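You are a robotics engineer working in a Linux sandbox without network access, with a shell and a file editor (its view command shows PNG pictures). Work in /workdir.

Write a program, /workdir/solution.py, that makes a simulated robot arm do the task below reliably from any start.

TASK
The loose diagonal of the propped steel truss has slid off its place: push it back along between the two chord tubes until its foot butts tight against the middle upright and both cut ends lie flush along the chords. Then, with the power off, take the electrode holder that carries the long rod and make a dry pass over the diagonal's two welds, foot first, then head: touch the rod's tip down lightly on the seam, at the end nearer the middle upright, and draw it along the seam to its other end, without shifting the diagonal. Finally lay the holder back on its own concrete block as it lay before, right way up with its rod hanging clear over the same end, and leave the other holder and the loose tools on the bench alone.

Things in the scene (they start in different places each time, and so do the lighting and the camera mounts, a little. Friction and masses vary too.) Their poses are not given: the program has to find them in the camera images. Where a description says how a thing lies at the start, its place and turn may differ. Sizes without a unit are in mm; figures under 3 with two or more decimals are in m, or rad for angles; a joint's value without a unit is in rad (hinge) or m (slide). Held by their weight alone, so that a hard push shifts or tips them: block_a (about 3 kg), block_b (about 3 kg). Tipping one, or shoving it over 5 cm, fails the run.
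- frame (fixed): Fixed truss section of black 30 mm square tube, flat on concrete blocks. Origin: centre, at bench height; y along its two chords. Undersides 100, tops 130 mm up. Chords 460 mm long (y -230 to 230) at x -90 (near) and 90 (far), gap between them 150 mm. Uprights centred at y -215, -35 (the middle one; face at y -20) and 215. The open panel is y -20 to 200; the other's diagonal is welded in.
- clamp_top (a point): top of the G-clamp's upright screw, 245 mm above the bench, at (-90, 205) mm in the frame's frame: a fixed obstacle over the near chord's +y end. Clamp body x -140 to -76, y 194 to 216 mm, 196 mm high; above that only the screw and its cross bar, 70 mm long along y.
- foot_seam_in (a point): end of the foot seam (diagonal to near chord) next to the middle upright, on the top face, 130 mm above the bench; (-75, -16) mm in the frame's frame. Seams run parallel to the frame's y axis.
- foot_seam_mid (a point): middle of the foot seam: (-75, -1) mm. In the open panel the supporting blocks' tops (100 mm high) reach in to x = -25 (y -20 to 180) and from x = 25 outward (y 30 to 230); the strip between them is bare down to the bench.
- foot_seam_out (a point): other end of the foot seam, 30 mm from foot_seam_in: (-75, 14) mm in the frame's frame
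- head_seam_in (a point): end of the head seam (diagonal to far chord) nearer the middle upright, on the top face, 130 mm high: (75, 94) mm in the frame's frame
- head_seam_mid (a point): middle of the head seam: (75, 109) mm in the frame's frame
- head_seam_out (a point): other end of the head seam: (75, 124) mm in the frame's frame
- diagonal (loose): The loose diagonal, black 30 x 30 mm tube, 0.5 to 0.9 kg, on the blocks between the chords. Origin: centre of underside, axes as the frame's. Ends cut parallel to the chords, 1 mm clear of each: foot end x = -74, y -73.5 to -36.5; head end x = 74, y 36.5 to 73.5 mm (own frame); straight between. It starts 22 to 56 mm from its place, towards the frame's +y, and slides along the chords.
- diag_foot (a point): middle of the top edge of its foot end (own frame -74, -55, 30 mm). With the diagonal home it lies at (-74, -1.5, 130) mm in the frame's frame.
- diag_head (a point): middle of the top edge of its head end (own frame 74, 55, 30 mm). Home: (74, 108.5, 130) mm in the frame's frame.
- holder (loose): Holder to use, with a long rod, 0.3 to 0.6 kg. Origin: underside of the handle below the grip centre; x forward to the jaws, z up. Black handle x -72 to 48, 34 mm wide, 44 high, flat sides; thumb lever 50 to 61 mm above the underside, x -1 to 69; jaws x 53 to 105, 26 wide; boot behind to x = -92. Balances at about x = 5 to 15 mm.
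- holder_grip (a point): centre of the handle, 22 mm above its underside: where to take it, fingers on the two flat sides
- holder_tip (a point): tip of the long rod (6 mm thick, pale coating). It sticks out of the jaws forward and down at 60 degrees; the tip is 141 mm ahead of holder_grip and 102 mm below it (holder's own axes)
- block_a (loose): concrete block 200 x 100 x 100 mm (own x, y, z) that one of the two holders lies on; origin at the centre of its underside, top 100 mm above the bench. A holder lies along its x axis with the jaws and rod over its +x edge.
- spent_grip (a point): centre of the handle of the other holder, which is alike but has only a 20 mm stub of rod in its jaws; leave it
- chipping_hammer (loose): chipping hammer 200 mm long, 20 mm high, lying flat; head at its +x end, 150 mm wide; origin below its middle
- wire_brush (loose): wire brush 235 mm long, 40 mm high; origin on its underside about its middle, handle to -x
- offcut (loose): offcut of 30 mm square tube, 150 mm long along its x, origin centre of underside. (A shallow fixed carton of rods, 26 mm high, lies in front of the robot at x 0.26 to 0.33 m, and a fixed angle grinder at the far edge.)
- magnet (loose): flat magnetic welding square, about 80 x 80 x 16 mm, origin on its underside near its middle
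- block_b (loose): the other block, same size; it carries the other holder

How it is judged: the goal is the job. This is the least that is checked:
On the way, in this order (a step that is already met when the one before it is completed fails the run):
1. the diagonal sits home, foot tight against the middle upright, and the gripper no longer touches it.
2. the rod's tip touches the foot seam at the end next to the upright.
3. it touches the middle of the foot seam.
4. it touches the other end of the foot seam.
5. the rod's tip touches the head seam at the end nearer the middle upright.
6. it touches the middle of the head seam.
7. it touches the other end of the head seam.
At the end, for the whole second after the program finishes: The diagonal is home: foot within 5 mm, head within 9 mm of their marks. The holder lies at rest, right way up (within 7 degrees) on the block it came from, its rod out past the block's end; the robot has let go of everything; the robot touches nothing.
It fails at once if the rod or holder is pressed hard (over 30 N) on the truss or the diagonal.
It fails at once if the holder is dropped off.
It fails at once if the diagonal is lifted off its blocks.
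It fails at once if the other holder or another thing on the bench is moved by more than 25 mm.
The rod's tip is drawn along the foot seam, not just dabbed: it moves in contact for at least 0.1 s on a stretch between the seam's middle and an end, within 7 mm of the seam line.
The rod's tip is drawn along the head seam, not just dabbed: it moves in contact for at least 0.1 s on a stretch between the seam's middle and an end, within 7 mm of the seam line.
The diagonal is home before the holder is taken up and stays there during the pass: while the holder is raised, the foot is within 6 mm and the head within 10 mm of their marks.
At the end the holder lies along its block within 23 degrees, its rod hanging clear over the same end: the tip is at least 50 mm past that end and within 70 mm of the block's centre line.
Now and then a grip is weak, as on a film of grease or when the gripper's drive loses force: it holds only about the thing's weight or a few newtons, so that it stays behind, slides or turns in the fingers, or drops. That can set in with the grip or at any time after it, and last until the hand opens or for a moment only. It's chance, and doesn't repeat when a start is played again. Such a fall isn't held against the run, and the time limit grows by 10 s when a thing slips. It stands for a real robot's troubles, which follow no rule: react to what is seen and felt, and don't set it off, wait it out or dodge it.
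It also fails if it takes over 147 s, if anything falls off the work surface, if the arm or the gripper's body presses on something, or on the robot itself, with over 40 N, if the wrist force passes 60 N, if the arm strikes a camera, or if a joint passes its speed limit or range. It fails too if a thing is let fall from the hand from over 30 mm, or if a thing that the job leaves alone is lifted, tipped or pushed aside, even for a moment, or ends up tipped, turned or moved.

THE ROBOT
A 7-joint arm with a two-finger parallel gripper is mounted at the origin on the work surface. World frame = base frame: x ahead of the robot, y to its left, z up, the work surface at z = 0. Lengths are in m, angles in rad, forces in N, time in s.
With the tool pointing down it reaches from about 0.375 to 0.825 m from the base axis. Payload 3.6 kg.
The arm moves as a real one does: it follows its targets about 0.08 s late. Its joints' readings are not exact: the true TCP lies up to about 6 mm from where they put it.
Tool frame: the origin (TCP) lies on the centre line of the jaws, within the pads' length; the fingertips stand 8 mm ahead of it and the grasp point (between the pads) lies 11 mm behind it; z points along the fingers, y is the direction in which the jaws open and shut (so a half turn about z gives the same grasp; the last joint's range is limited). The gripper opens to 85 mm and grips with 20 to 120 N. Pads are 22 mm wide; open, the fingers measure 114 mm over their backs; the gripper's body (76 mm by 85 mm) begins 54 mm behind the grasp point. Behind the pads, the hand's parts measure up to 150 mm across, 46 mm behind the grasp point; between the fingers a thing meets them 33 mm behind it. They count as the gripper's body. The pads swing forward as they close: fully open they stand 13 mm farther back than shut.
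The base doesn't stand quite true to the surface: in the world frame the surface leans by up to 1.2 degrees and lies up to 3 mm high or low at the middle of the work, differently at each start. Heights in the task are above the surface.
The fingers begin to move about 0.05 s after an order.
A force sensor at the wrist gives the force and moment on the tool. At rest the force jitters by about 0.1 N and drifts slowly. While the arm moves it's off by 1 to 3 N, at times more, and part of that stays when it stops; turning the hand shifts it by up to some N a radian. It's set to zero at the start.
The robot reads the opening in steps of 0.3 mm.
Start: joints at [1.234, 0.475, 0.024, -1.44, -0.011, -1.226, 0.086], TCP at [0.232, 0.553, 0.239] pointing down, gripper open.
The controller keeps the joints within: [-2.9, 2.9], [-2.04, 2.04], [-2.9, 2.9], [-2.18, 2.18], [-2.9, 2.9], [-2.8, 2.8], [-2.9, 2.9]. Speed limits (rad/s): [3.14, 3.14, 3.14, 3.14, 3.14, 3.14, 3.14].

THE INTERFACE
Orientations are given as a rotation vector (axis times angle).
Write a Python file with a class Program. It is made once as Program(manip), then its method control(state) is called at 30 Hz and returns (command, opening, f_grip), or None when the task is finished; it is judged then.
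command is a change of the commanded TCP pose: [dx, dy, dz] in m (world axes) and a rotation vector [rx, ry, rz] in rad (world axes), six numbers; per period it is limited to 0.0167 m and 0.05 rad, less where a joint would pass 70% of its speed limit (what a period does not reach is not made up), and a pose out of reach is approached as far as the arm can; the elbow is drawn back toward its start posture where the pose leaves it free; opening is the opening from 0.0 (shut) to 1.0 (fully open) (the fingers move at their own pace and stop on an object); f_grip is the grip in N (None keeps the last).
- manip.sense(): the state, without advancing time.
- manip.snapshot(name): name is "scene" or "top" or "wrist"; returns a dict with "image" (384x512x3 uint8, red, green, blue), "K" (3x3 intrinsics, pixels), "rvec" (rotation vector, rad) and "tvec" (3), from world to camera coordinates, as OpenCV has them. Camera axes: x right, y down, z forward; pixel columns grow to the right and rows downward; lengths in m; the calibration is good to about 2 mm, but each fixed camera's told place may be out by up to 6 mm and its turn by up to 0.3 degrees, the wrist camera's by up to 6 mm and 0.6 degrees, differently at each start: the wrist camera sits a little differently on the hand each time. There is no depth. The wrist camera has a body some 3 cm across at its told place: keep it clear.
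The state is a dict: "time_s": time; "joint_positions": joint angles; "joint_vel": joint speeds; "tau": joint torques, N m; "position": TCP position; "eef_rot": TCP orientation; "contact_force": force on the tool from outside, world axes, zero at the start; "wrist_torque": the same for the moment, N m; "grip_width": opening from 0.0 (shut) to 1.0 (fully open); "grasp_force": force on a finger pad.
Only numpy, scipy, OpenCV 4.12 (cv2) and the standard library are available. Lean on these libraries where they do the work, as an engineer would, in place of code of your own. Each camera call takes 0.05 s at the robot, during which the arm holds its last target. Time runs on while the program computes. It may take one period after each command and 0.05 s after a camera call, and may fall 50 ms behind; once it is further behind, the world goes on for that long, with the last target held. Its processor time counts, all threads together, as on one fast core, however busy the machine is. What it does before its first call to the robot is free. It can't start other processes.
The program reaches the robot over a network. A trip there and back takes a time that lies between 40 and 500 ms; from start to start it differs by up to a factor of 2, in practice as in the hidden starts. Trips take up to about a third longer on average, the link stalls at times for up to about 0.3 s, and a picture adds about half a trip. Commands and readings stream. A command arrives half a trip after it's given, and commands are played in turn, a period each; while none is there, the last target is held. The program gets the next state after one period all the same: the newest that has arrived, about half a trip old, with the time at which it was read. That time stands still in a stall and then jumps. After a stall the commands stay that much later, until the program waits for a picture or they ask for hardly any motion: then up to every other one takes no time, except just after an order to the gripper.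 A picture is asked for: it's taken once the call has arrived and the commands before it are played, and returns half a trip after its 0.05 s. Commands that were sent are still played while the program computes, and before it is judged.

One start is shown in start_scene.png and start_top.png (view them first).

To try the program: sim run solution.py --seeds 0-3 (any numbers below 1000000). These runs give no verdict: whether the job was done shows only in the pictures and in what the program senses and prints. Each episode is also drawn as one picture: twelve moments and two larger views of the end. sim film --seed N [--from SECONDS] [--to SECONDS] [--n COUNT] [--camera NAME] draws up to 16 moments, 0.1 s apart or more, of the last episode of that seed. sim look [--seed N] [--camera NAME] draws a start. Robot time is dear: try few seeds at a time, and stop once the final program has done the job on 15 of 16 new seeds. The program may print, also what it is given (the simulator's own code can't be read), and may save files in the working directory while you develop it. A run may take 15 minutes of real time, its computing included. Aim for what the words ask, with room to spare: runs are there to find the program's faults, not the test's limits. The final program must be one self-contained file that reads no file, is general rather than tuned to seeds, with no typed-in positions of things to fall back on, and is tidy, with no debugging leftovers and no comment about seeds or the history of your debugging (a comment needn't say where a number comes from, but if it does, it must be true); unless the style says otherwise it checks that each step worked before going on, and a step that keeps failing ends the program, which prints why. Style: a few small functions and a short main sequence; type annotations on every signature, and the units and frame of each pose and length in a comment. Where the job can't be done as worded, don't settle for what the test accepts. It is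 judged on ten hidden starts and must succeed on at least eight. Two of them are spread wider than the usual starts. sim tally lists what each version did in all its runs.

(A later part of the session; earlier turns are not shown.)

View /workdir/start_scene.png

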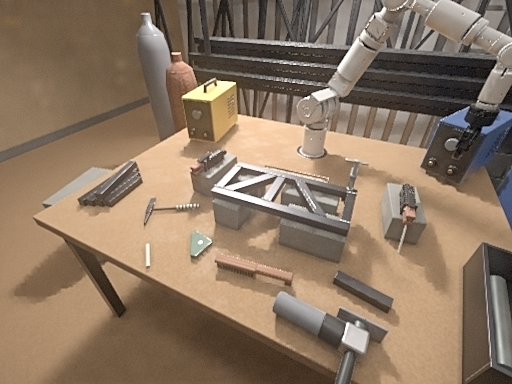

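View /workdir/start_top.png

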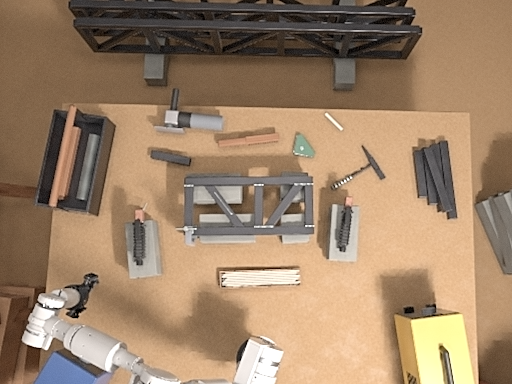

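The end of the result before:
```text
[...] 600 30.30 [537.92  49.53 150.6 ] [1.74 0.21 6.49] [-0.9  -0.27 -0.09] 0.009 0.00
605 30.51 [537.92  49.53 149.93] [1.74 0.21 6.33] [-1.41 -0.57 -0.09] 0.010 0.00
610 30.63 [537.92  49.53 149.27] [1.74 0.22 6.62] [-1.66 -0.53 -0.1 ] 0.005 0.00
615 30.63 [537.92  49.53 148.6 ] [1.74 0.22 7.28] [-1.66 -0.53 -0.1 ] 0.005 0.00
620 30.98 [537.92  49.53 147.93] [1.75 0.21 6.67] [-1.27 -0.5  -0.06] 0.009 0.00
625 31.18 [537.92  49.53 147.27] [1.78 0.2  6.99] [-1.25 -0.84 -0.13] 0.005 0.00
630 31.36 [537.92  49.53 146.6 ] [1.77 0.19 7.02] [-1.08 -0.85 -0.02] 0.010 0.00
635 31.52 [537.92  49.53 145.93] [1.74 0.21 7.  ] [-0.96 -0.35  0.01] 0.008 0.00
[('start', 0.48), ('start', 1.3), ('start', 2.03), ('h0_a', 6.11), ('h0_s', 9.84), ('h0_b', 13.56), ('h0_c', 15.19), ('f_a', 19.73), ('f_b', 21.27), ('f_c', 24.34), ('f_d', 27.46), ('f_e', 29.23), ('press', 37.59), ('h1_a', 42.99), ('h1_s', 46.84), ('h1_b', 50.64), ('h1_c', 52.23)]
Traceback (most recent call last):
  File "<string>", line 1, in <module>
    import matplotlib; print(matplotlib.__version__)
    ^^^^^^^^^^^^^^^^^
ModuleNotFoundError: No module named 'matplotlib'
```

```bash
cd /workdir; cat >> dev/fit4.py <<'E'
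rows=[]
for i,t,kind in((0,2,44),(2,2,44),(2,1,44),(0,3,'s'),(2,3,'s')):
    B,vs,C=S[i];v=vs[t];im=(255*(v.rgb[...,::-1]/255.)**.6).astype(np.uint8)
    if kind=='s':
        a,b=np.meshgrid(np.arange(-100,150,.2),np.arange(60,-10,-.2));P=np.dstack([a,a*0+(13 if i==0 else 13),b])
    else:
        a,b=np.meshgrid(np.arange(-100,150,.2),np.arange(30,-30,-.2));P=np.dstack([a,b,a*0+kind])
    o=cv2.remap(im,v.px(app(inv(v.hand@C)@B,P*MM)).astype(np.float32),None,cv2.INTER_CUBIC);o[::50,::4]=(0,255,0);o[::4,::50]=(0,255,0);o[:,500]=(0,0,255);rows.append(o)
cv2.imwrite('dev/a.png',np.vstack(rows))
E
python3 dev/fit4.py >/dev/null
```

View /workdir/dev/a.png

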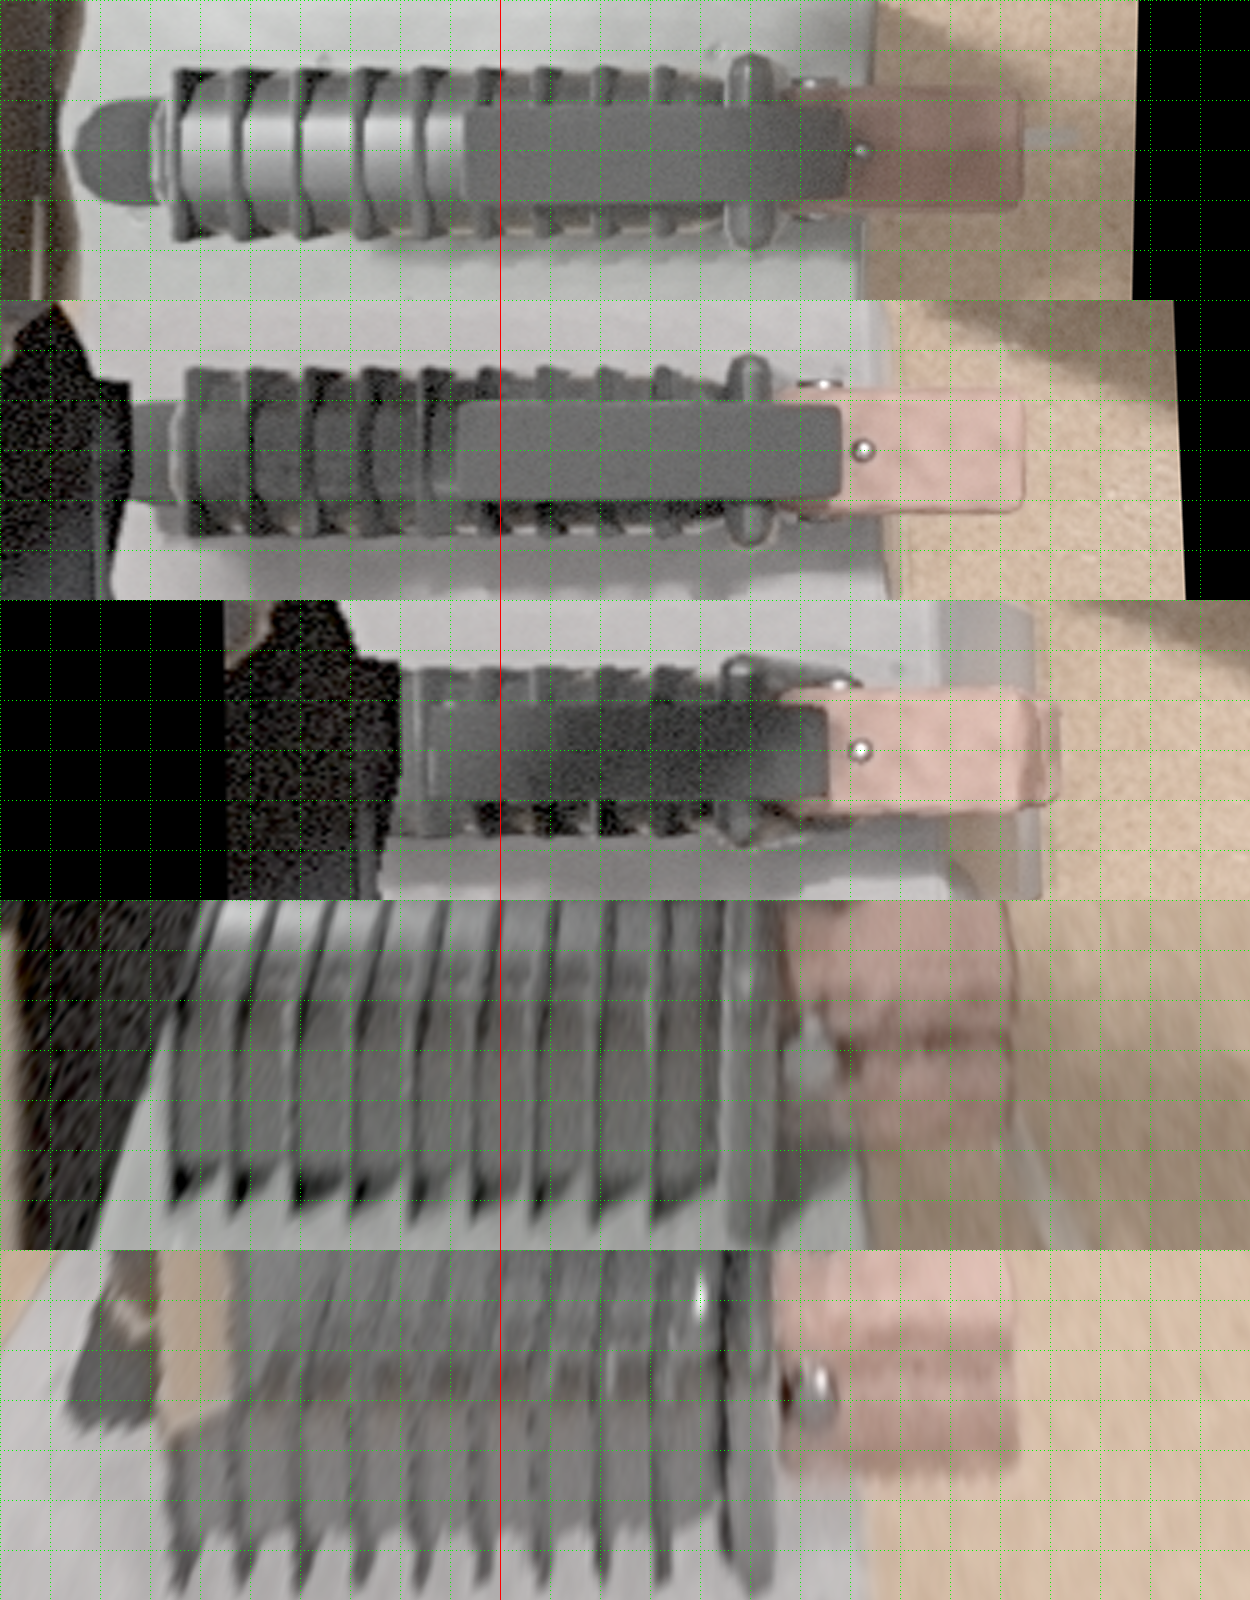

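```bash
cd /workdir; cat > solution.py <<'E'
"""Seat the truss's loose diagonal, make a dry pass over its two welds, lay the holder back.

Units are m, rad, N and s; the outline models are written in mm and stored in m.
A Pose is a 4x4 matrix that maps a thing's own frame into the world frame, unless noted.
Steps that take time are generators that yield one command per control period.
"""
from __future__ import annotations

from collections import deque
from typing import Any, Callable, Generator, Sequence

import cv2
import numpy as np
from numpy.linalg import inv, norm
from scipy.optimize import least_squares
from scipy.spatial.transform import Rotation

Array = np.ndarray
Pose = np.ndarray
Vector = Sequence[float] | np.ndarray
Command = tuple[Array, float, float]
Steps = Generator[Command, None, Any]

MM, DEG, PERIOD, TRIES = 1e-3, np.pi / 180, 1 / 30, 3


class Failure(Exception):
    """A step could not be done; the message says why."""


def pose(shift: Vector = (0, 0, 0), turn: Vector = (0, 0, 0)) -> Pose:
    """Pose from a position (m) and a rotation vector (rad), both in the parent frame."""
    result = np.eye(4)
    result[:3, :3], result[:3, 3] = cv2.Rodrigues(np.array(turn, float))[0], shift
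    return result


def place(frame: Pose, points: Array) -> Array:
    """Points (m) given in `frame`, expressed in its parent frame."""
    return points @ frame[:3, :3].T + frame[:3, 3]


def between(start: Pose, end: Pose) -> Array:
    """Shift (m) and rotation vector (rad) from `start` to `end`, in their parent's axes."""
    turn = Rotation.from_matrix(end[:3, :3] @ start[:3, :3].T).as_rotvec()
    return np.r_[end[:3, 3] - start[:3, 3], turn]


def shifted(frame: Pose, shift: Vector) -> Pose:
    """`frame` moved by `shift` (m, world axes)."""
    return pose(shift) @ frame


def hand_at(x: float, y: float, z: float, yaw: float = 0.0) -> Pose:
    """TCP pose pointing down at (x, y, z) m, camera side towards `yaw` rad, in a thing's frame."""
    return pose((x, y, z), (0, 0, yaw)) @ np.diag([1.0, -1.0, -1.0, 1.0])


# ---------------------------------------------------------------- the job's geometry

TRUSS_TOP = 0.130                               # m above the bench
BLOCK_TOP = 0.100                               # m above the bench
CLEAR = 0.275                                   # m above the bench; the clamp's top is at 0.245
SEAM_LENGTH = 0.030                             # m, along the truss's +y
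SEAMS = {"foot": np.array([-0.075, -0.016, TRUSS_TOP]),     # inner ends, m, truss frame
         "head": np.array([0.075, 0.094, TRUSS_TOP])}
HOME = pose((0, 0.0535, BLOCK_TOP))             # the seated diagonal, truss frame
DIAGONAL_ENDS = np.array([[-0.074, -0.055, 0.03], [0.074, 0.055, 0.03]])    # m, its own frame
SLANT = np.arctan2(55, 74)                      # rad, the diagonal's axis from its own x
TIP = np.array([0.141, 0.0, -0.080])            # the rod's tip, m, holder frame
# TCP in the holder frame: at the balance point, leaning so that the camera sees the rod's tip.
GRASP = pose(turn=(0, -2 * DEG, 0)) @ hand_at(0.012, 0, 0.021)
# TCP in the diagonal's frame: the sides of both fingers on its +y face, 12 mm over the blocks.
PUSH = pose(turn=(0, 0, SLANT)) @ hand_at(0.020, 0.026, 0.019, -90 * DEG)
PRESS = 2.0                                     # N, the rod's tip on the seam

# ---------------------------------------------------------------- outline models
# A model is an (n, 5, 3) array. Each sample holds, in the thing's frame, a point (m), the
# edge's direction (counter-clockwise round the thing) and the normals of the two faces that
# meet there; last comes the colour step expected outwards (brightness, orange, copper).

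ANY, DARK, COPPER = (0, 0, 0), (1, 0, 0), (0, 0, -1)
UP = np.array([0.0, 0.0, 1.0])


def edge(a: Vector, b: Vector, step: float, colour: Vector = ANY,
         faces: Sequence[Vector] = (ANY, ANY)) -> Array:
    """Samples every `step` mm from a to b (mm, own frame). Without faces it always shows."""
    a, run = np.array(a, float), np.subtract(b, a)
    count = max(2, int(norm(run) / step))
    points = (a + np.outer((np.arange(count) + 0.5) / count, run)) * MM
    return np.stack(np.broadcast_arrays(points, run / norm(run), *faces, colour), axis=1)


def edge_pair(a: Vector, b: Vector, step: float, colour: Vector = ANY) -> Array:
    """An edge (mm, own frame) and its mirror image in the plane y = 0."""
    flip = np.array([1, -1, 1])
    return np.vstack([edge(a, b, step, colour), edge(flip * b, flip * a, step, colour)])


def tube_side(a: Vector, b: Vector, base: float = 100) -> Array:
    """Right-hand side of a round-cornered 30 mm tube: axis a to b, underside at `base` (mm)."""
    a, b = np.r_[a, base], np.r_[b, base]
    out = np.cross(b - a, UP) / norm(b - a)
    section = [w * out + z * UP for w, z in
               ((11.5, 0), (14, 1), (15, 3.5), (15, 26.5), (14, 29), (11.5, 30))]
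    faces = [-UP, *np.cross(np.cross(UP, out), np.diff(section, axis=0)), UP]
    return np.vstack([edge(a + p, b + p, 6, faces=faces[i:i + 2]) for i, p in enumerate(section)])


TRUSS = np.vstack(
    [tube_side((-90, 185), (-90, -225)), tube_side((90, -225), (90, 225)),
     tube_side((-90, -190), (-90, -130)), tube_side((-90, 85), (-90, 180)),
     tube_side((90, -58), (90, -130)), tube_side((90, 85), (90, -10))]
    + [tube_side((-s * 52, y), (s * 52, y)) for y in (-215, -35, 215) for s in (1, -1)])
DIAGONAL = np.vstack([tube_side((-s * 50, -s * 37.16), (s * 50, s * 37.16), 0) for s in (1, -1)])
PADS = np.vstack([edge_pair((7, 43.3, -4.3), (-7, 43.3, -4.3), 1),      # tool frame, fully open
                  edge_pair((-11, 43.3, -9), (-11, 43.3, -26), 1),
                  edge_pair((11, 49, -7.5), (11, 44.5, -7.5), 0.5)])
JAWS = np.vstack([edge_pair((72, -12.6, 41), (101, -12.6, 41), 1.5, COPPER),
                  edge((104.7, -9, 40), (104.7, 9, 40), 1, COPPER, (UP, (1, 0, 0))),
                  edge((104, -9, 10), (104, 9, 10), 1, COPPER, (-UP, (1, 0, 0))),
                  edge((69, -7, 52), (69, 7, 52), 1, DARK),
                  edge_pair((57, -9.3, 53.5), (67, -9.3, 52), 1.5, DARK)])
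HANDLE = edge_pair((-62, -16.5, 42), (34, -16.5, 42), 3, DARK)
ROD = np.vstack([edge_pair((118, -3, -40), (139.3, -3, -77), 3),
                 edge((141.5, -1.5, -80), (141.5, 1.5, -80), 0.4)])


# ---------------------------------------------------------------- vision

def project(lens: Array, points: Array) -> Array:
    """Pixels of points given in the camera frame (m)."""
    rays = points @ lens.T
    return (rays[..., :2] / rays[..., 2:]).astype(points.dtype)


def sample(image: Array, pixels: Array) -> Array:
    """The image at a 2-D grid of sub-pixel places; zero outside."""
    return cv2.remap(image, pixels.astype(np.float32), None, cv2.INTER_LINEAR)


class View:
    """A wrist picture, its colour gradients, and the TCP pose (world) it was taken from."""

    def __init__(self, shot: dict, hand: Pose) -> None:
        self.image, self.lens, self.hand = shot["image"].astype(np.float32) + 4, shot["K"], hand
        r, g, b = cv2.split(cv2.GaussianBlur(np.sqrt(self.image), (0, 0), 0.9))
        tones = np.dstack([(r + g + b) / 3, 1.5 * (r - b), 2 * (r + b - 2 * g)])
        self.slopes = [cv2.Sobel(tones, -1, dx, 1 - dx, scale=1 / 8) for dx in (1, 0)]

    def outline(self, model: Array, seen: Pose, hidden: Mask) -> tuple[Array, Array, Array]:
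        """Silhouette samples in sight of a model at `seen` (camera frame), pixels, normals."""
        points, axes = place(seen, model[:, 0]), model[:, 1:4] @ seen[:3, :3].T
        pixels = project(self.lens, points)
        along = project(self.lens, points + 1e-4 * axes[:, 0]) - pixels
        normals = along[:, ::-1] * [-1, 1] / norm(along, axis=1, keepdims=True)
        keep = np.einsum("nfk,nk->nf", axes[:, 1:], points).prod(axis=1) <= 0
        keep &= (abs(pixels - [256, 192]) < [252, 189]).all(axis=1) & ~hidden(*pixels.T)
        return model[keep], pixels[keep], normals[keep]

    def contrast(self, model: Array, pixels: Array, normals: Array) -> Array:
        """Edge strength for each sample (rows) at each of its candidate pixels (columns)."""
        step = sum(sample(slope, pixels) * normals[:, i, None, None].astype(np.float32)
                   for i, slope in enumerate(self.slopes))
        expected = np.einsum("nck,nk->nc", step, model[:, 4].astype(np.float32))
        return np.where(model[:, 4].any(axis=1)[:, None], expected.clip(0), norm(step, axis=2))


Mask = Callable[[Array, Array], Array]
# A model in a view, with its pose in the camera frame as a function of the fitted parameters.
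Sighting = tuple[View, Array, Mask, Callable[[Array], Pose]]


def nothing(u: Array, v: Array) -> Array:
    """No pixel is hidden."""
    return np.zeros(len(u), bool)


def open_hand(u: Array, v: Array) -> Array:
    """Pixels that the open gripper may hide."""
    return (v > 335) | ((v > 232) & (abs(u - 256) > 65))


def full_hand(u: Array, v: Array) -> Array:
    """Pixels that the gripper and the holder in it may hide."""
    return (v > 215) | (abs(u - 256) < 65)


def search(view: View, model: Array, hidden: Mask, seen: Pose, *axes: Array | float) -> Pose:
    """Best move (own frame) of a model at `seen` (camera frame) on a grid of six axes (m, rad)."""
    grid = np.stack(np.meshgrid(*axes), axis=-1).reshape(-1, 6)
    model, _, normals = view.outline(model, seen, hidden)
    if len(model) == 0:
        return np.eye(4)
    turns = seen[:3, :3] @ Rotation.from_rotvec(grid[:, 3:]).as_matrix()
    points = np.tensordot(model[:, 0], turns, (1, 2)) + place(seen, grid[:, :3])
    score = view.contrast(model, project(view.lens, points.astype(np.float32)), normals)
    best = grid[score.clip(0, 0.8).mean(axis=0).argmax()]
    return pose(best[:3], best[3:])


def span(half: float, step: float) -> Array:
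    """Evenly spaced values from -half to half."""
    return np.arange(-half, half + step / 2, step)


def match(view: View, model: Array, hidden: Mask, seen: Pose, reach: float) -> tuple[Array, ...]:
    """Outline points (m, own frame), the edge pixels within `reach` px, normals, and which hit."""
    model, pixels, normals = view.outline(model, seen, hidden)
    if len(model) == 0:
        return model[:, 0], pixels, normals, np.zeros(0, bool)
    offsets = span(reach, 0.25)
    profile = view.contrast(model, pixels[:, None] + offsets[:, None] * normals[:, None], normals)
    profile = cv2.GaussianBlur(profile, (0, 1), 2)
    peaks = profile[:, 1:-1] * (profile[:, 1:-1] >= np.maximum(profile[:, 2:], profile[:, :-2]))
    offsets = offsets[1:-1]
    best = (np.minimum(peaks, 1 + 0.1 * peaks) * np.exp(-0.5 * (offsets / reach) ** 2)).argmax(1)
    hit = peaks[np.arange(len(best)), best] > 0.12
    return model[:, 0], pixels + offsets[best, None] * normals, normals, hit


def refine(sightings: list[Sighting], spread: Vector) -> tuple[Array, float]:
    """Parameters (prior: zero +- `spread`) that lay the outlines on edges; the share that fits."""
    def misses(x: Array) -> Array:
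        gaps = [((project(view.lens, place(seen(x * spread), points)) - pixels) * normals)[hit]
                for (view, _, _, seen), (points, pixels, normals, hit) in zip(sightings, matches)]
        return np.r_[np.vstack(gaps).sum(axis=1), 0.5 * x]

    x = np.zeros(len(spread))
    for reach in (6, 4, 3, 3):                  # px
        matches = [match(view, model, hidden, seen(x * spread), reach)
                   for view, model, hidden, seen in sightings]
        x = least_squares(misses, x, loss="cauchy", f_scale=reach / 4, max_nfev=8).x
    total = sum(len(hit) for *_, hit in matches)
    return x * spread, float((abs(misses(x)[:-len(x)]) < 1.2).sum() / max(total, 1))


def fit(views: list[View], mount: Pose, model: Array, hidden: Mask, guess: Pose,
        spread: Vector) -> tuple[Pose, float]:
    """World pose of a model near `guess` (`spread`: m, rad, own axes), and the share that fits."""
    def sighting(view: View) -> Sighting:
        seen = inv(view.hand @ mount) @ guess
        return view, model, hidden, lambda x: seen @ pose(x[:3], x[3:])

    x, share = refine([sighting(view) for view in views], spread)
    return guess @ pose(x[:3], x[3:]), share


def stencil(boxes: list[tuple[float, ...]], yaw: float, cell: float) -> Array:
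    """Zero-sum filter from boxes (x0, x1, y0, y1 in mm, sign) turned by `yaw`; `cell` in m."""
    half = int(np.hypot(*np.abs(boxes[0][1:4:2])) * MM / cell) + 1
    signs = np.zeros((2 * half + 1,) * 2, np.float32)
    for x0, x1, y0, y1, sign in boxes:
        corners = np.array([[x0, y0, 0], [x1, y0, 0], [x1, y1, 0], [x0, y1, 0]]) * MM
        cells = place(pose(turn=(0, 0, yaw)), corners)[:, 1::-1] / cell + half
        cv2.fillConvexPoly(signs, np.round(cells * 16).astype(np.int32), sign, shift=4)
    return np.float32((signs > 0) / (signs > 0).sum() - (signs < 0) / (signs < 0).sum())


def survey(shot: dict) -> tuple[Pose, list[Pose]]:
    """Rough world poses of the truss and of the two holders' blocks, from the top camera."""
    cell = 0.004                                # m; the plan covers the bench ahead of the base
    ground = np.stack(np.mgrid[0.2:1.0:cell, -0.7:0.7:cell, 0:1], axis=-1)[:, :, 0]
    free = abs(norm(ground, axis=2) - 0.6) < 0.28           # about the arm's reach

    def plan(height: float) -> tuple[Array, Array]:
        points = place(pose(shot["tvec"], shot["rvec"]), ground + height * UP)
        rgb = cv2.medianBlur(sample(shot["image"], project(shot["K"], points)), 3) + np.float32(5)
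        blue = np.log(rgb[..., 2] / rgb[..., 0])
        grey = (1 - blue / np.median(blue)).clip(0, 1)      # 0 on the bench, 1 on steel, concrete
        return grey, np.log(np.median(rgb[..., 0]) / rgb[..., 0])

    def scores(image: Array, boxes: list[tuple[float, ...]]) -> Array:
        return np.array([cv2.filter2D(image, -1, stencil(boxes, a, cell)) for a in yaws]).clip(0)

    def claim(score: Array, half_x: float, half_y: float) -> Pose:
        turn, *where = np.unravel_index((score * free).argmax(), score.shape)
        found = pose(ground[tuple(where)], (0, 0, yaws[turn]))
        free[(abs(place(inv(found), ground)) < [half_x, half_y, 1]).all(axis=2)] = False
        return found

    yaws = span(60 * DEG, 3 * DEG)
    grey, dark = plan(TRUSS_TOP)
    tubes = [(-120, 120, -245, 245, -1), (-103, -77, -228, 228, 1), (77, 103, -228, 228, 1)]
    tubes += [(-75, 75, y - 13, y + 13, 1) for y in (-215, -35, 215)]
    truss = claim(scores(grey * dark.clip(0, 0.8), tubes), 0.14, 0.26)
    loaded = (scores(plan(BLOCK_TOP)[0], [(-120, 120, -75, 75, -1), (-98, 98, -48, 48, 1)])
              * scores(dark, [(-90, 90, -46, 46, -1), (-90, 90, -25, 25, 0), (-45, 65, -15, 15, 1)]))
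    return truss, [claim(loaded, 0.18, 0.09) for _ in range(2)]


# ---------------------------------------------------------------- the robot

class Robot:
    """Motion and sensing over a slow link."""

    def __init__(self, manip: Any) -> None:
        self.manip = manip
        self.opening, self.grip = 1.0, 100.0    # share of full opening; N
        self.forces: deque[Array] = deque(maxlen=8)         # N, world axes, newest last
        self.state, self.fresh = manip.sense(), True
        shot = manip.snapshot("wrist")
        self.receive(manip.sense())
        self.aim = pose(self.state["position"], self.state["eef_rot"])      # commanded TCP, world
        self.told = inv(pose(shot["tvec"], shot["rvec"]) @ self.aim)        # camera, tool frame
        self.mount = self.told                  # the same, as calibrated

    def receive(self, state: dict) -> None:
        """Take in a reading; it is not fresh while the link stalls."""
        self.fresh, self.state = state["time_s"] > self.state["time_s"], state
        if self.fresh or not self.forces:
            self.forces.append(np.array(state["contact_force"]))

    def force(self, count: int = 8) -> Array:
        """Mean of the last `count` wrist forces (N, world axes)."""
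        return np.mean(list(self.forces)[-count:], axis=0)

    def step(self, target: Pose) -> Steps:
        """Command the TCP pose `target` (world) for one period."""
        change, self.aim = between(self.aim, target), target
        yield change, self.opening, self.grip

    def wait(self, seconds: float) -> Steps:
        """Hold the commanded pose."""
        for _ in range(round(seconds / PERIOD)):
            yield from self.step(self.aim)

    def move(self, target: Pose, speed: float = 0.25) -> Steps:
        """Move the TCP smoothly and straight to `target` (world), at up to `speed` m/s."""
        start, change = self.aim, between(self.aim, target)
        length = norm(change[:3])
        seconds = max(length / speed, norm(change[3:]) / 1.1, 1.4 * np.sqrt(length), 0.1) * np.pi / 2
        for angle in np.linspace(0, np.pi, int(seconds / PERIOD) + 2)[1:]:
            part = change * (1 - np.cos(angle)) / 2
            between_pose = pose(turn=part[3:]) @ start
            between_pose[:3, 3] = start[:3, 3] + part[:3]
            yield from self.step(between_pose)

    def rise(self, height: float) -> Steps:
        """Bring the TCP straight up to `height` (m, world) if it is lower."""
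        if self.aim[2, 3] < height - 0.002:
            yield from self.move(shifted(self.aim, (height - self.aim[2, 3]) * UP))

    def look(self, target: Pose | None = None) -> Steps:
        """Go to `target` (TCP, world), come to rest and return a wrist View."""
        if target is not None:
            yield from self.move(target)
        yield from self.wait(0.2)
        shot = self.manip.snapshot("wrist")     # returns once all commands have been played
        self.aim = inv(self.told @ pose(shot["tvec"], shot["rvec"]))
        return View(shot, self.aim)

    def creep(self, way: Array, speed: float, limit: float, zero: Array) -> Steps:
        """Advance by `way` (m, world) until resisted by `limit` N over `zero`; return if it was."""
        count = int(norm(way) / speed / PERIOD) + 1
        stride, idle = way / count, round(0.8 / PERIOD)     # idle: the readings lag behind
        while idle > 0:
            if (zero - self.force(2)) @ way / norm(way) > limit:
                return True
            go = self.fresh and count > 0
            count, idle = count - go, idle - (self.fresh and not go)
            yield from self.step(shifted(self.aim, stride * go))
        return False


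# ---------------------------------------------------------------- the diagonal

def calibrate(robot: Robot, view: View) -> None:
    """Find where the wrist camera sits on the hand from the open pads in `view`."""
    seen = inv(robot.mount)
    seen = seen @ search(view, PADS, nothing, seen, *[span(0.009, 0.001)] * 3, 0, 0, 0)
    x, share = refine([(view, PADS, nothing, lambda x: seen @ pose(x))], [0.003] * 3)
    if share < 0.4:
        raise Failure("the wrist camera does not show the pads")
    robot.mount = inv(seen @ pose(x))


def locate_truss(robot: Robot, rough: Pose) -> Steps:
    """World pose of the truss from two views, which refine the camera's mount as well."""
    views = []
    for spot in (hand_at(0, 0.03, 0.33), hand_at(0, 0.07, CLEAR, SLANT - 90 * DEG)):
        views.append((yield from robot.look(rough @ spot)))
    tool = inv(robot.mount)                     # tool frame in the camera frame
    guess = rough @ search(views[0], TRUSS, open_hand, tool @ inv(views[0].hand) @ rough,
                           span(0.024, 0.002), span(0.024, 0.002), 0, 0, 0, span(3 * DEG, DEG))
    guess, _ = fit(views[:1], robot.mount, TRUSS, open_hand, guess, [0.01] * 3 + [0.02] * 3)

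    def sightings(view: View) -> list[Sighting]:
        truss = inv(view.hand) @ guess          # tool frame
        return [(view, PADS, nothing, lambda x: tool @ pose(x[6:9], x[9:])),
                (view, TRUSS, open_hand,
                 lambda x: tool @ pose(x[6:9], x[9:]) @ truss @ pose(x[:3], x[3:6]))]

    x, share = refine(sightings(views[0]) + sightings(views[1]),
                      [0.01] * 3 + [0.02] * 3 + [0.002] * 3 + [0.006] * 3)
    if share < 0.55:
        raise Failure("the truss's outline does not fit the wrist pictures")
    robot.mount = inv(tool @ pose(x[6:9], x[9:]))
    return guess @ pose(x[:3], x[3:6]), views[1]


def locate_diagonal(robot: Robot, view: View, truss: Pose, hidden: Mask) -> Pose:
    """Pose of the diagonal in the frame of its seated place."""
    home = truss @ HOME
    slide = search(view, DIAGONAL, hidden, inv(view.hand @ robot.mount) @ home,
                   0, np.arange(-0.004, 0.080, 0.001), 0, 0, 0, span(8 * DEG, DEG))
    found, share = fit([view], robot.mount, DIAGONAL, hidden, home @ slide,
                       [2e-4, 0.005, 2e-4, 1e-4, 1e-4, 0.05])
    if share < 0.4:
        raise Failure("the diagonal is not to be seen between the chords")
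    return inv(home) @ found


def is_seated(offset: Pose) -> bool:
    """Whether a diagonal at `offset` from its seated place has foot and head at their marks."""
    return bool((norm(place(offset, DIAGONAL_ENDS) - DIAGONAL_ENDS, axis=1) < [0.003, 0.005]).all())


def push_diagonal(robot: Robot, home: Pose, slide: float) -> Steps:
    """Push the diagonal from `slide` m along the truss's +y to `home` (world), until it butts."""
    def pusher(y: float, lift: float = 0.0) -> Pose:        # m, in the frame of `home`
        return home @ pose((0, y, lift)) @ PUSH

    robot.opening = 0.3
    yield from robot.move(pusher(slide + 0.010, CLEAR - 0.12))
    yield from robot.look(pusher(slide + 0.010, 0.025))
    yield from robot.wait(0.25)
    zero, back = robot.force(), home[:3, 1]
    if not (yield from robot.creep(pusher(slide + 0.010)[:3, 3] - robot.aim[:3, 3], 0.03, 6, zero)):
        if not (yield from robot.creep(pusher(0.003)[:3, 3] - robot.aim[:3, 3], 0.012, 20, zero)):
            yield from robot.creep(-0.008 * back, 0.002, 14, zero)
    yield from robot.move(shifted(robot.aim, 0.010 * back), 0.05)
    yield from robot.rise(CLEAR)
    robot.opening = 1.0


def seat_diagonal(robot: Robot, truss: Pose, view: View) -> Steps:
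    """Push until the wrist camera shows the diagonal seated."""
    offset = locate_diagonal(robot, view, truss, open_hand)
    for _ in range(TRIES):
        yield from push_diagonal(robot, truss @ HOME, offset[1, 3] + 0.02 * abs(offset[1, 0]))
        offset = locate_diagonal(robot, (yield from robot.look(view.hand)), truss, open_hand)
        if is_seated(offset):
            return
    raise Failure(f"the diagonal stays {offset[1, 3] / MM:.0f} mm from its place")


# ---------------------------------------------------------------- the holder

def spot_holder(robot: Robot, view: View, guess: Pose) -> Pose:
    """World pose of a holder that lies upright within some cm of `guess` (world)."""
    model = np.vstack([JAWS, HANDLE])
    guess = guess @ search(view, model[::2], open_hand, inv(view.hand @ robot.mount) @ guess,
                           span(0.04, 0.002), span(0.03, 0.002), 0, 0, 0, span(12 * DEG, 2 * DEG))
    found, share = fit([view], robot.mount, model, open_hand, guess, [0.005] * 3 + [0.004] * 2 + [0.05])
    if share < 0.4:
        raise Failure("no holder lies upright on the block")
    return found


def has_rod(robot: Robot, view: View, holder: Pose) -> bool:
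    """Whether a pale line stands out from the bench where the long rod of `holder` would be."""
    line = TIP + np.outer(np.linspace(0.008, 0.05, 15), [-0.5, 0, np.sqrt(0.75)])
    strip = line[:, None] + np.outer(span(0.015, 0.001), [0, 1, 0])         # m, holder frame
    rgb = sample(view.image, project(view.lens, place(inv(view.hand @ robot.mount) @ holder, strip)))
    blue = np.median(np.log((rgb[..., 2] + 1) / (rgb[..., 0] + 1)), axis=0)
    return bool(blue[10:-10].max() - np.median(blue) > 0.12)


def front_of(holder: Pose) -> Pose:
    """TCP pose (world) from which the camera sees the whole of `holder` (world) and its rod."""
    return holder @ hand_at(0.075, 0, CLEAR - BLOCK_TOP)


def choose_holder(robot: Robot, blocks: list[Pose]) -> Steps:
    """Inspect the nearer block; return the rough world pose of the holder with the long rod."""
    near, far = sorted((block @ pose((0.02, 0, BLOCK_TOP)) for block in blocks),
                       key=lambda holder: norm(holder[:3, 3] - robot.aim[:3, 3]))
    yield from robot.rise(CLEAR)
    view = yield from robot.look(front_of(near))
    calibrate(robot, view)
    near = spot_holder(robot, view, near)
    return near if has_rod(robot, view, near) else far


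def locate_holder(robot: Robot, rough: Pose) -> Steps:
    """World pose of the long-rod holder near `rough`, from two views; ends above its grip."""
    front = yield from robot.look(front_of(rough))
    guess = spot_holder(robot, front, rough)
    if not has_rod(robot, front, guess):
        raise Failure("the holder on the block shows no long rod")
    above = yield from robot.look(guess @ pose((0, 0, CLEAR - BLOCK_TOP - 0.02)) @ GRASP)
    return fit([front, above], robot.mount, np.vstack([JAWS, HANDLE, ROD]), open_hand, guess,
               [0.005] * 3 + [0.006] * 2 + [0.03])[0]


def in_hand(robot: Robot, view: View) -> Pose | None:
    """Pose of the holder in the tool frame, or None if the hand does not show it."""
    model, pivot = np.vstack([JAWS, ROD]), pose(GRASP[:3, 3])
    held = inv(GRASP)
    seen = inv(robot.mount) @ held @ pivot
    centred = model.copy()
    centred[:, 0] -= pivot[:3, 3]
    slip = search(view, centred, nothing, seen, span(0.018, 0.002), 0, np.arange(-0.02, 0.005, 0.002),
                  0, span(30 * DEG, 2 * DEG), 0)
    found, share = fit([view], robot.mount, model, nothing, view.hand @ held @ pivot @ slip @ inv(pivot),
                       [0.003, 0.001, 0.003, 0.004, 0.03, 0.004])
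    return inv(view.hand) @ found if share > 0.4 and robot.state["grip_width"] > 0.1 else None


def is_firm(held: Pose | None) -> bool:
    """Whether a holder at `held` (tool frame) still sits where it was gripped."""
    return held is not None and norm(place(GRASP @ held, TIP) - TIP) < 0.005


def pick_up(robot: Robot, holder: Pose) -> Steps:
    """Grip the holder lying at `holder` (world) and lift it a little; return if it came along."""
    robot.opening = 0.65
    yield from robot.look(holder @ pose((0, 0, 0.045)) @ GRASP)
    yield from robot.move(holder @ GRASP, 0.08)
    robot.opening = 0.0
    yield from robot.wait(0.9)
    yield from robot.move(shifted(robot.aim, 0.015 * UP), 0.04)
    return is_firm(in_hand(robot, (yield from robot.look())))


def put_back(robot: Robot, rest: Pose) -> Steps:
    """Lower the held holder onto its block at `rest` (world), let go and back away."""
    for lift in (0.03, 0.006):                  # m
        held = in_hand(robot, (yield from robot.look()))
        if held is None:
            break
        yield from robot.move(rest @ pose((0, 0, lift)) @ (GRASP if is_firm(held) else inv(held)))
    else:
        yield from robot.look()
        yield from robot.wait(0.25)
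        yield from robot.creep(-0.012 * UP, 0.003, 2.0, robot.force())
    robot.opening = 0.65
    yield from robot.wait(0.7)
    yield from robot.rise(CLEAR)
    robot.opening = 1.0


def carry(robot: Robot, target: Pose) -> Steps:
    """Take the holder over the clamp's height to above the TCP pose `target` (world)."""
    height = CLEAR + 0.102                      # m, world; the rod's tip hangs below the TCP
    yield from robot.rise(height)
    yield from robot.move(shifted(target, (height - target[2, 3]) * UP))


# ---------------------------------------------------------------- the dry pass

def rod_at(truss: Pose, point: Array, held: Pose) -> Pose:
    """TCP pose (world) with the tip at `point` (m, truss frame), the holder along the seams."""
    hand = pose(turn=(0, 0, 90 * DEG)) @ GRASP
    return truss @ shifted(hand, point - place(hand @ held, TIP))


def draw(robot: Robot, along: Array, zero: Array) -> Steps:
    """Draw the touching tip by `along` (m, world) at a light force; return if it kept contact."""
    start, sink, presses = robot.aim, 0.0, []
    shares = deque(np.r_[np.zeros(24), np.linspace(0, 1, 135), np.ones(24)])
    while shares:
        if robot.fresh:
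            presses.append((robot.force(3) - zero)[2])
            sink += np.clip(0.0004 * (PRESS - presses[-1]), -0.004, 0.001) * PERIOD
            yield from robot.step(shifted(start, shares.popleft() * along - sink * UP))
        else:
            yield from robot.step(robot.aim)
    return np.mean(np.array(presses) > 0.4) > 0.9 and sink < 0.003


def dry_pass(robot: Robot, truss: Pose, seam: Array) -> Steps:
    """Draw the tip along the seam from `seam` (m, truss frame); return whether that worked."""
    view = yield from robot.look(rod_at(truss, seam + 0.02 * UP, inv(GRASP)))
    held = in_hand(robot, view)
    if not is_firm(held):
        return False
    truss, _ = fit([view], robot.mount, TRUSS, full_hand, truss, [5e-4] * 3 + [1e-4] * 3)
    yield from robot.look(rod_at(truss, seam + 0.005 * UP, held))
    yield from robot.move(rod_at(truss, seam + 0.005 * UP, held))
    yield from robot.wait(0.15)
    zero = robot.force()
    drawn = ((yield from robot.creep(-0.011 * UP, 0.0025, 0.7, zero))
             and (yield from draw(robot, SEAM_LENGTH * truss[:3, 1], zero)))
    view = yield from robot.look(shifted(robot.aim, 0.02 * UP))
    return drawn and is_firm(in_hand(robot, view))


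def pass_seams(robot: Robot, truss: Pose, holder: Pose) -> Steps:
    """Take the holder near `holder` (world), pass over both seams and lay it back; regrip on slips."""
    seams = dict(SEAMS)
    rest = holder = yield from locate_holder(robot, holder)
    for _ in range(TRIES):
        if (yield from pick_up(robot, holder)):
            yield from carry(robot, rod_at(truss, next(iter(seams.values())), inv(GRASP)))
            for name, seam in list(seams.items()):
                if not (yield from dry_pass(robot, truss, seam)):
                    print(f"the pass over the {name} seam failed: laying the holder down to regrip")
                    break
                del seams[name]
            yield from carry(robot, rest @ GRASP)
        yield from put_back(robot, rest)
        holder = yield from locate_holder(robot, rest)
        if not seams:
            return
    raise Failure(f"the holder keeps slipping; seams left: {', '.join(seams)}")


def job(manip: Any, robot: Robot) -> Steps:
    """The main sequence."""
    rough_truss, blocks = survey(manip.snapshot("top"))
    holder = yield from choose_holder(robot, blocks)
    truss, view = yield from locate_truss(robot, rough_truss)
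    yield from seat_diagonal(robot, truss, view)
    yield from pass_seams(robot, truss, holder)
    print("done")


class Program:
    """Plays the job, one command per control period."""

    def __init__(self, manip: Any) -> None:
        self.robot = Robot(manip)
        self.steps = job(manip, self.robot)

    def control(self, state: dict) -> Command | None:
        self.robot.receive(state)
        try:
            return next(self.steps, None)
        except Failure as failure:
            print(f"stopped: {failure}")
            return None
E
cat > dev/hook.py <<'E'

# ======== dev hook
import pickle,time,os
np.set_printoptions(precision=2,suppress=True,linewidth=200)
REC=dict(shots=[],log=[],ev=[],fits=[]);RB=[None]
def par(T): return None if T is None else np.r_[T[:3,3]*1e3,Rotation.from_matrix(T[:3,:3]).as_rotvec()*57.3]
def say(*a):
    t=RB[0].state['time_s'] if RB[0] else 0
    REC['ev'].append((len(REC['log']),'%.1f '%t+' '.join(str(x) for x in a)))
_vi=View.__init__
def vi(s,shot,hand): _vi(s,shot,hand);s.n=len(REC['shots']);REC['shots'].append((shot,hand,len(REC['log']),RB[0].state['time_s']))
View.__init__=vi
_refine=refine
def refine(S,spread):
    x,sh=_refine(S,spread);REC['fits'].append([(v.n,v.outline(m,f(x),h)[1],f(x)) for v,m,h,f in S]);say('   refine',len(REC['fits'])-1,[v.n for v,*_ in S],'%.2f'%sh,x*1e3);return x,sh
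def wrapf(n,fmt):
    f=globals()[n]
    def g(*a,**k):
        r=f(*a,**k);say(n,fmt(r,*a));return r
    globals()[n]=g
def wrapg(n,fmt,o=None):
    f=getattr(o,n) if o else globals()[n]
    def g(*a,**k):
        say('>',n);r=yield from f(*a,**k);say('<',n,fmt(r,*a));return r
    if o:setattr(o,n,g)
    else:globals()[n]=g
wrapf('survey',lambda r,*a:[par(r[0])]+[par(b) for b in r[1]])
wrapf('calibrate',lambda r,rb,*a:par(rb.mount));wrapf('locate_diagonal',lambda r,*a:par(r));wrapf('spot_holder',lambda r,*a:par(r));wrapf('has_rod',lambda r,*a:r)
wrapf('in_hand',lambda r,*a:None if r is None else (par(GRASP@r),(place(GRASP@r,TIP)-TIP)*1e3))
wrapg('locate_truss',lambda r,rb,*a:(par(r[0]),par(rb.mount)));wrapg('locate_holder',lambda r,*a:par(r))
for n in('pick_up','put_back','dry_pass','draw','push_diagonal'):wrapg(n,lambda r,*a:r)
wrapg('creep',lambda r,rb,*a:(r,rb.state['position']*1e3,rb.force(2)),Robot)
_P=Program
class Program(_P):
    def __init__(s,m):
        class M:
            def sense(_): return m.sense()
            def snapshot(_,n):
                r=m.snapshot(n)
                if n=='top':REC['top']=r
                return r
        super().__init__(M());RB[0]=s.robot
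    def control(s,st):
        try: r=super().control(st)
        except Exception:
            import traceback;print(traceback.format_exc());r=None
        REC['log'].append((st,s.robot.aim,s.robot.opening))
        if r is None:
            REC['mount']=s.robot.mount;REC['told']=s.robot.told
            fn='dev/r_%d.pkl'%int(time.time()*100%1e8);pickle.dump(REC,open(fn,'wb'));print(fn)
        return r
E
cat > dev/go.sh <<'E'
cd /workdir; cat solution.py dev/hook.py > dbg.py; sim run dbg.py --seeds $1 | tee dev/out.txt
python3 - <<'P'
import re,os
s=None
for l in open('dev/out.txt'):
    m=re.match(r'seed (\d+):',l)
    if m:s=m[1]
    m=re.search(r'dev/r_\d+.pkl',l)
    if m:os.rename(m[0],f'dev/s{s}.pkl')
P
E
cat > dev/show.py <<'E'
import pickle,sys,cv2,numpy as np
R=pickle.load(open(f'dev/s{sys.argv[1]}.pkl','rb'))
if 'q' not in sys.argv:
  for i,e in R['ev']:print(i,e)
ims=[s[0]['image'][...,::-1].copy() for s in R['shots']];last={}
for f in R['fits']:
    for n,uv,T in f:last.setdefault(n,[]).append(uv)
for n,L in last.items():
    for uv in L[-3:]:
        for p in uv.round().astype(int):ims[n][p[1],p[0]]=(0,255,0)
for n,im in enumerate(ims):cv2.putText(im,'%d t=%.0f'%(n,R['shots'][n][3]),(5,375),0,.7,(0,255,255),2)
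while len(ims)%5:ims.append(ims[0]*0)
cv2.imwrite('dev/a.png',np.vstack([np.hstack(ims[i:i+5]) for i in range(0,len(ims),5)]))
E
cat > dev/off.py <<'E'
import sys,pickle,glob;sys.path.insert(0,'.')
from solution import *
import solution as S,time
np.set_printoptions(precision=2,suppress=True,linewidth=200)
def par(T): return np.r_[T[:3,3]*1e3,Rotation.from_matrix(T[:3,:3]).as_rotvec()*57.3]
_r=S.refine
def rf(*a):
    x,s=_r(*a);print('   share %.2f'%s,x*1e3);return x,s
S.refine=rf
class RB: pass
for f in sorted(glob.glob('dev/q_*')):
    shots,log,info=pickle.load(open(f,'rb'));t=time.time();tr,bl=survey(shots[0][2]);print(par(tr),[par(b) for b in bl],time.time()-t)
    sh,st=shots[2][2:];told=inv(pose(sh['tvec'],sh['rvec'])@pose(st['position'],st['eef_rot']))
    V={t:View(sh,inv(told@pose(sh['tvec'],sh['rvec']))) for t,c,sh,st in shots if c=='wrist'}
    rb=RB()
    for t in('h0_a','h1_b','h0_b'):rb.mount=told;calibrate(rb,V[t]);print(par(rb.mount))
    q=[V['f_a'],V['f_c']]
    def look(T):
        return q.pop(0)
        yield
    rb.look=look
    t=time.time()
    try:next(locate_truss(rb,tr))
    except StopIteration as e:T,v=e.value
    print('truss',par(T@pose((0,0,.13))),par(rb.mount),time.time()-t)
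    for t in('f_a','f_b','f_c'):print('diag',par(locate_diagonal(rb,V[t],T,open_hand)))
    bl.sort(key=lambda b:-b[1,3])
    for k in(0,1):
        for t in 'abc':
            t0=time.time();H=spot_holder(rb,V[f'h{k}_{t}'],bl[k]@pose((.02,0,.1)));print(k,t,par(H),has_rod(rb,V[f'h{k}_{t}'],H),time.time()-t0)
E
python3 dev/off.py
```

```text
[620. -40.   0.   0.   0.  12.] [array([316., 408.,   0.,   0.,   0.,   3.]), array([ 352., -324.,    0.,    0.,    0.,    9.])] 1.0631835460662842
   share 0.97 [-0.32  0.21  1.31]
[  71.53   -1.58 -133.51  -12.3   -12.33   89.34]
   share 0.89 [ 0.71  0.25 -1.57]
[  71.5    -1.62 -133.63  -12.3   -12.33   89.34]
   share 0.96 [-0.32  0.21  1.3 ]
[  71.53   -1.58 -133.5   -12.3   -12.33   89.34]
   share 0.75 [ 0.14 -0.4  -1.8   5.32  3.58  1.04]
   share 0.82 [ 0.51 -2.12  0.29 -8.39 -4.98 -1.79  0.02  0.01  0.01  6.38 -0.46 -1.36]
truss [628.03 -46.6  128.47  -0.17  -0.1   11.96] [  71.45   -2.35 -133.53  -12.56  -12.04   89.46] 0.38124966621398926
   share 0.57 [ 0.   -0.58 -0.02  0.    0.    6.66]
diag [-0.01  0.42 -0.02  0.    0.   -0.62]
   share 0.57 [-0.    0.42 -0.02  0.    0.   -8.14]
diag [-0.    0.42 -0.02  0.    0.   -0.47]
   share 0.93 [ 0.   -0.27  0.03 -0.   -0.   -6.62]
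diag [ 0.   35.73  0.03 -0.   -0.   -0.38]
   share 0.78 [ 2.6   1.32  7.35  0.17 -0.29 -9.37]
0 a [354.84 403.44 107.35   0.01  -0.02   4.46] True 0.17096567153930664
   share 0.76 [-0.69  1.26  7.75  0.71 -0.93 -7.61]
0 b [345.58 402.77 107.75   0.04  -0.05   4.56] True 0.14361333847045898
   share 0.80 [ -2.31   1.14   5.03  -0.25  34.68 -10.16]
0 c [343.98 402.51 105.03  -0.1    1.99   4.42] True 0.20665383338928223
   share 0.97 [-4.34 -0.56  7.94 -0.39 55.62 16.02]
1 a [ 386.73 -327.62  107.94   -0.44    3.17   15.91] False 0.2046818733215332
   share 0.92 [ -1.34   1.5    8.36  -0.02  51.1  -18.72]
1 b [ 387.4  -327.2   108.36   -0.44    2.91   15.92] False 0.16846203804016113
   share 0.83 [-0.67 -1.    4.83 -0.   32.62 14.98]
1 c [ 386.44 -327.72  104.83   -0.24    1.86   15.86] False 0.28079986572265625
[544.  84.   0.   0.   0.  -9.] [array([404., 484.,   0.,   0.,   0.,  18.]), array([ 340., -380.,    0.,    0.,    0.,  -15.])] 1.0325138568878174
   share 0.96 [ 0.44  0.02 -0.72]
[  73.75   -6.41 -135.49  -12.31  -12.33   89.33]
   share 0.94 [ 0.47  0.05 -0.92]
[  73.73   -6.44 -135.28  -12.31  -12.33   89.33]
   share 0.91 [ 0.49  0.01 -0.69]
[  73.71   -6.4  -135.52  -12.31  -12.33   89.33]
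   share 0.95 [-0.39 -0.25  0.42 10.46 -0.9  -7.47]
   share 0.95 [ 0.05  1.31 -0.31  5.44 -1.53  9.24  0.13  0.24 -0.21 -3.39  1.08  8.9 ]
truss [537.88  88.02 130.11   0.9   -0.22  -9.9 ] [  73.67   -6.84 -135.25  -12.24  -12.46   88.8 ] 0.3197977542877197
   share 0.88 [-0.    0.3   0.05 -0.   -0.   -4.09]
diag [-0.   46.3   0.05 -0.   -0.   -0.23]
   share 0.88 [-0.    0.31  0.1  -0.   -0.   -3.26]
diag [-0.   46.31  0.1  -0.   -0.   -0.19]
   share 0.80 [ 0.   -0.19 -0.   -0.    0.   -1.46]
diag [-0.   45.81 -0.   -0.    0.   -1.08]
   share 0.87 [ 2.11  0.44 15.09  1.24 29.2  10.38]
0 a [419.32 501.98 115.09  -0.16   1.67  16.59] False 0.20869994163513184
   share 0.93 [ 1.33  0.41 11.58  2.81 34.65  8.92]
0 b [418.57 501.74 111.58  -0.12   2.    16.51] False 0.17663908004760742
   share 0.85 [ 0.01  2.77  8.17 60.95 12.09 10.33]
0 c [416.65 503.64 108.17   3.37   1.18  16.59] False 0.20996880531311035
   share 0.88 [ -4.38   0.81  -2.28  -0.31  89.19 -13.17]
1 a [ 364.89 -385.99   97.72    0.56    5.09  -13.75] True 0.18752169609069824
   share 0.82 [-2.55 -1.05 -0.99 -0.44 30.81 -6.69]
1 b [ 366.77 -386.28   99.01    0.18    1.76  -13.38] True 0.18721771240234375
   share 0.81 [ 0.6   0.64 -4.73  0.23  6.62 -4.41]
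1 c [ 365.85 -386.24   95.27    0.06    0.38  -13.25] True 0.20889973640441895
```

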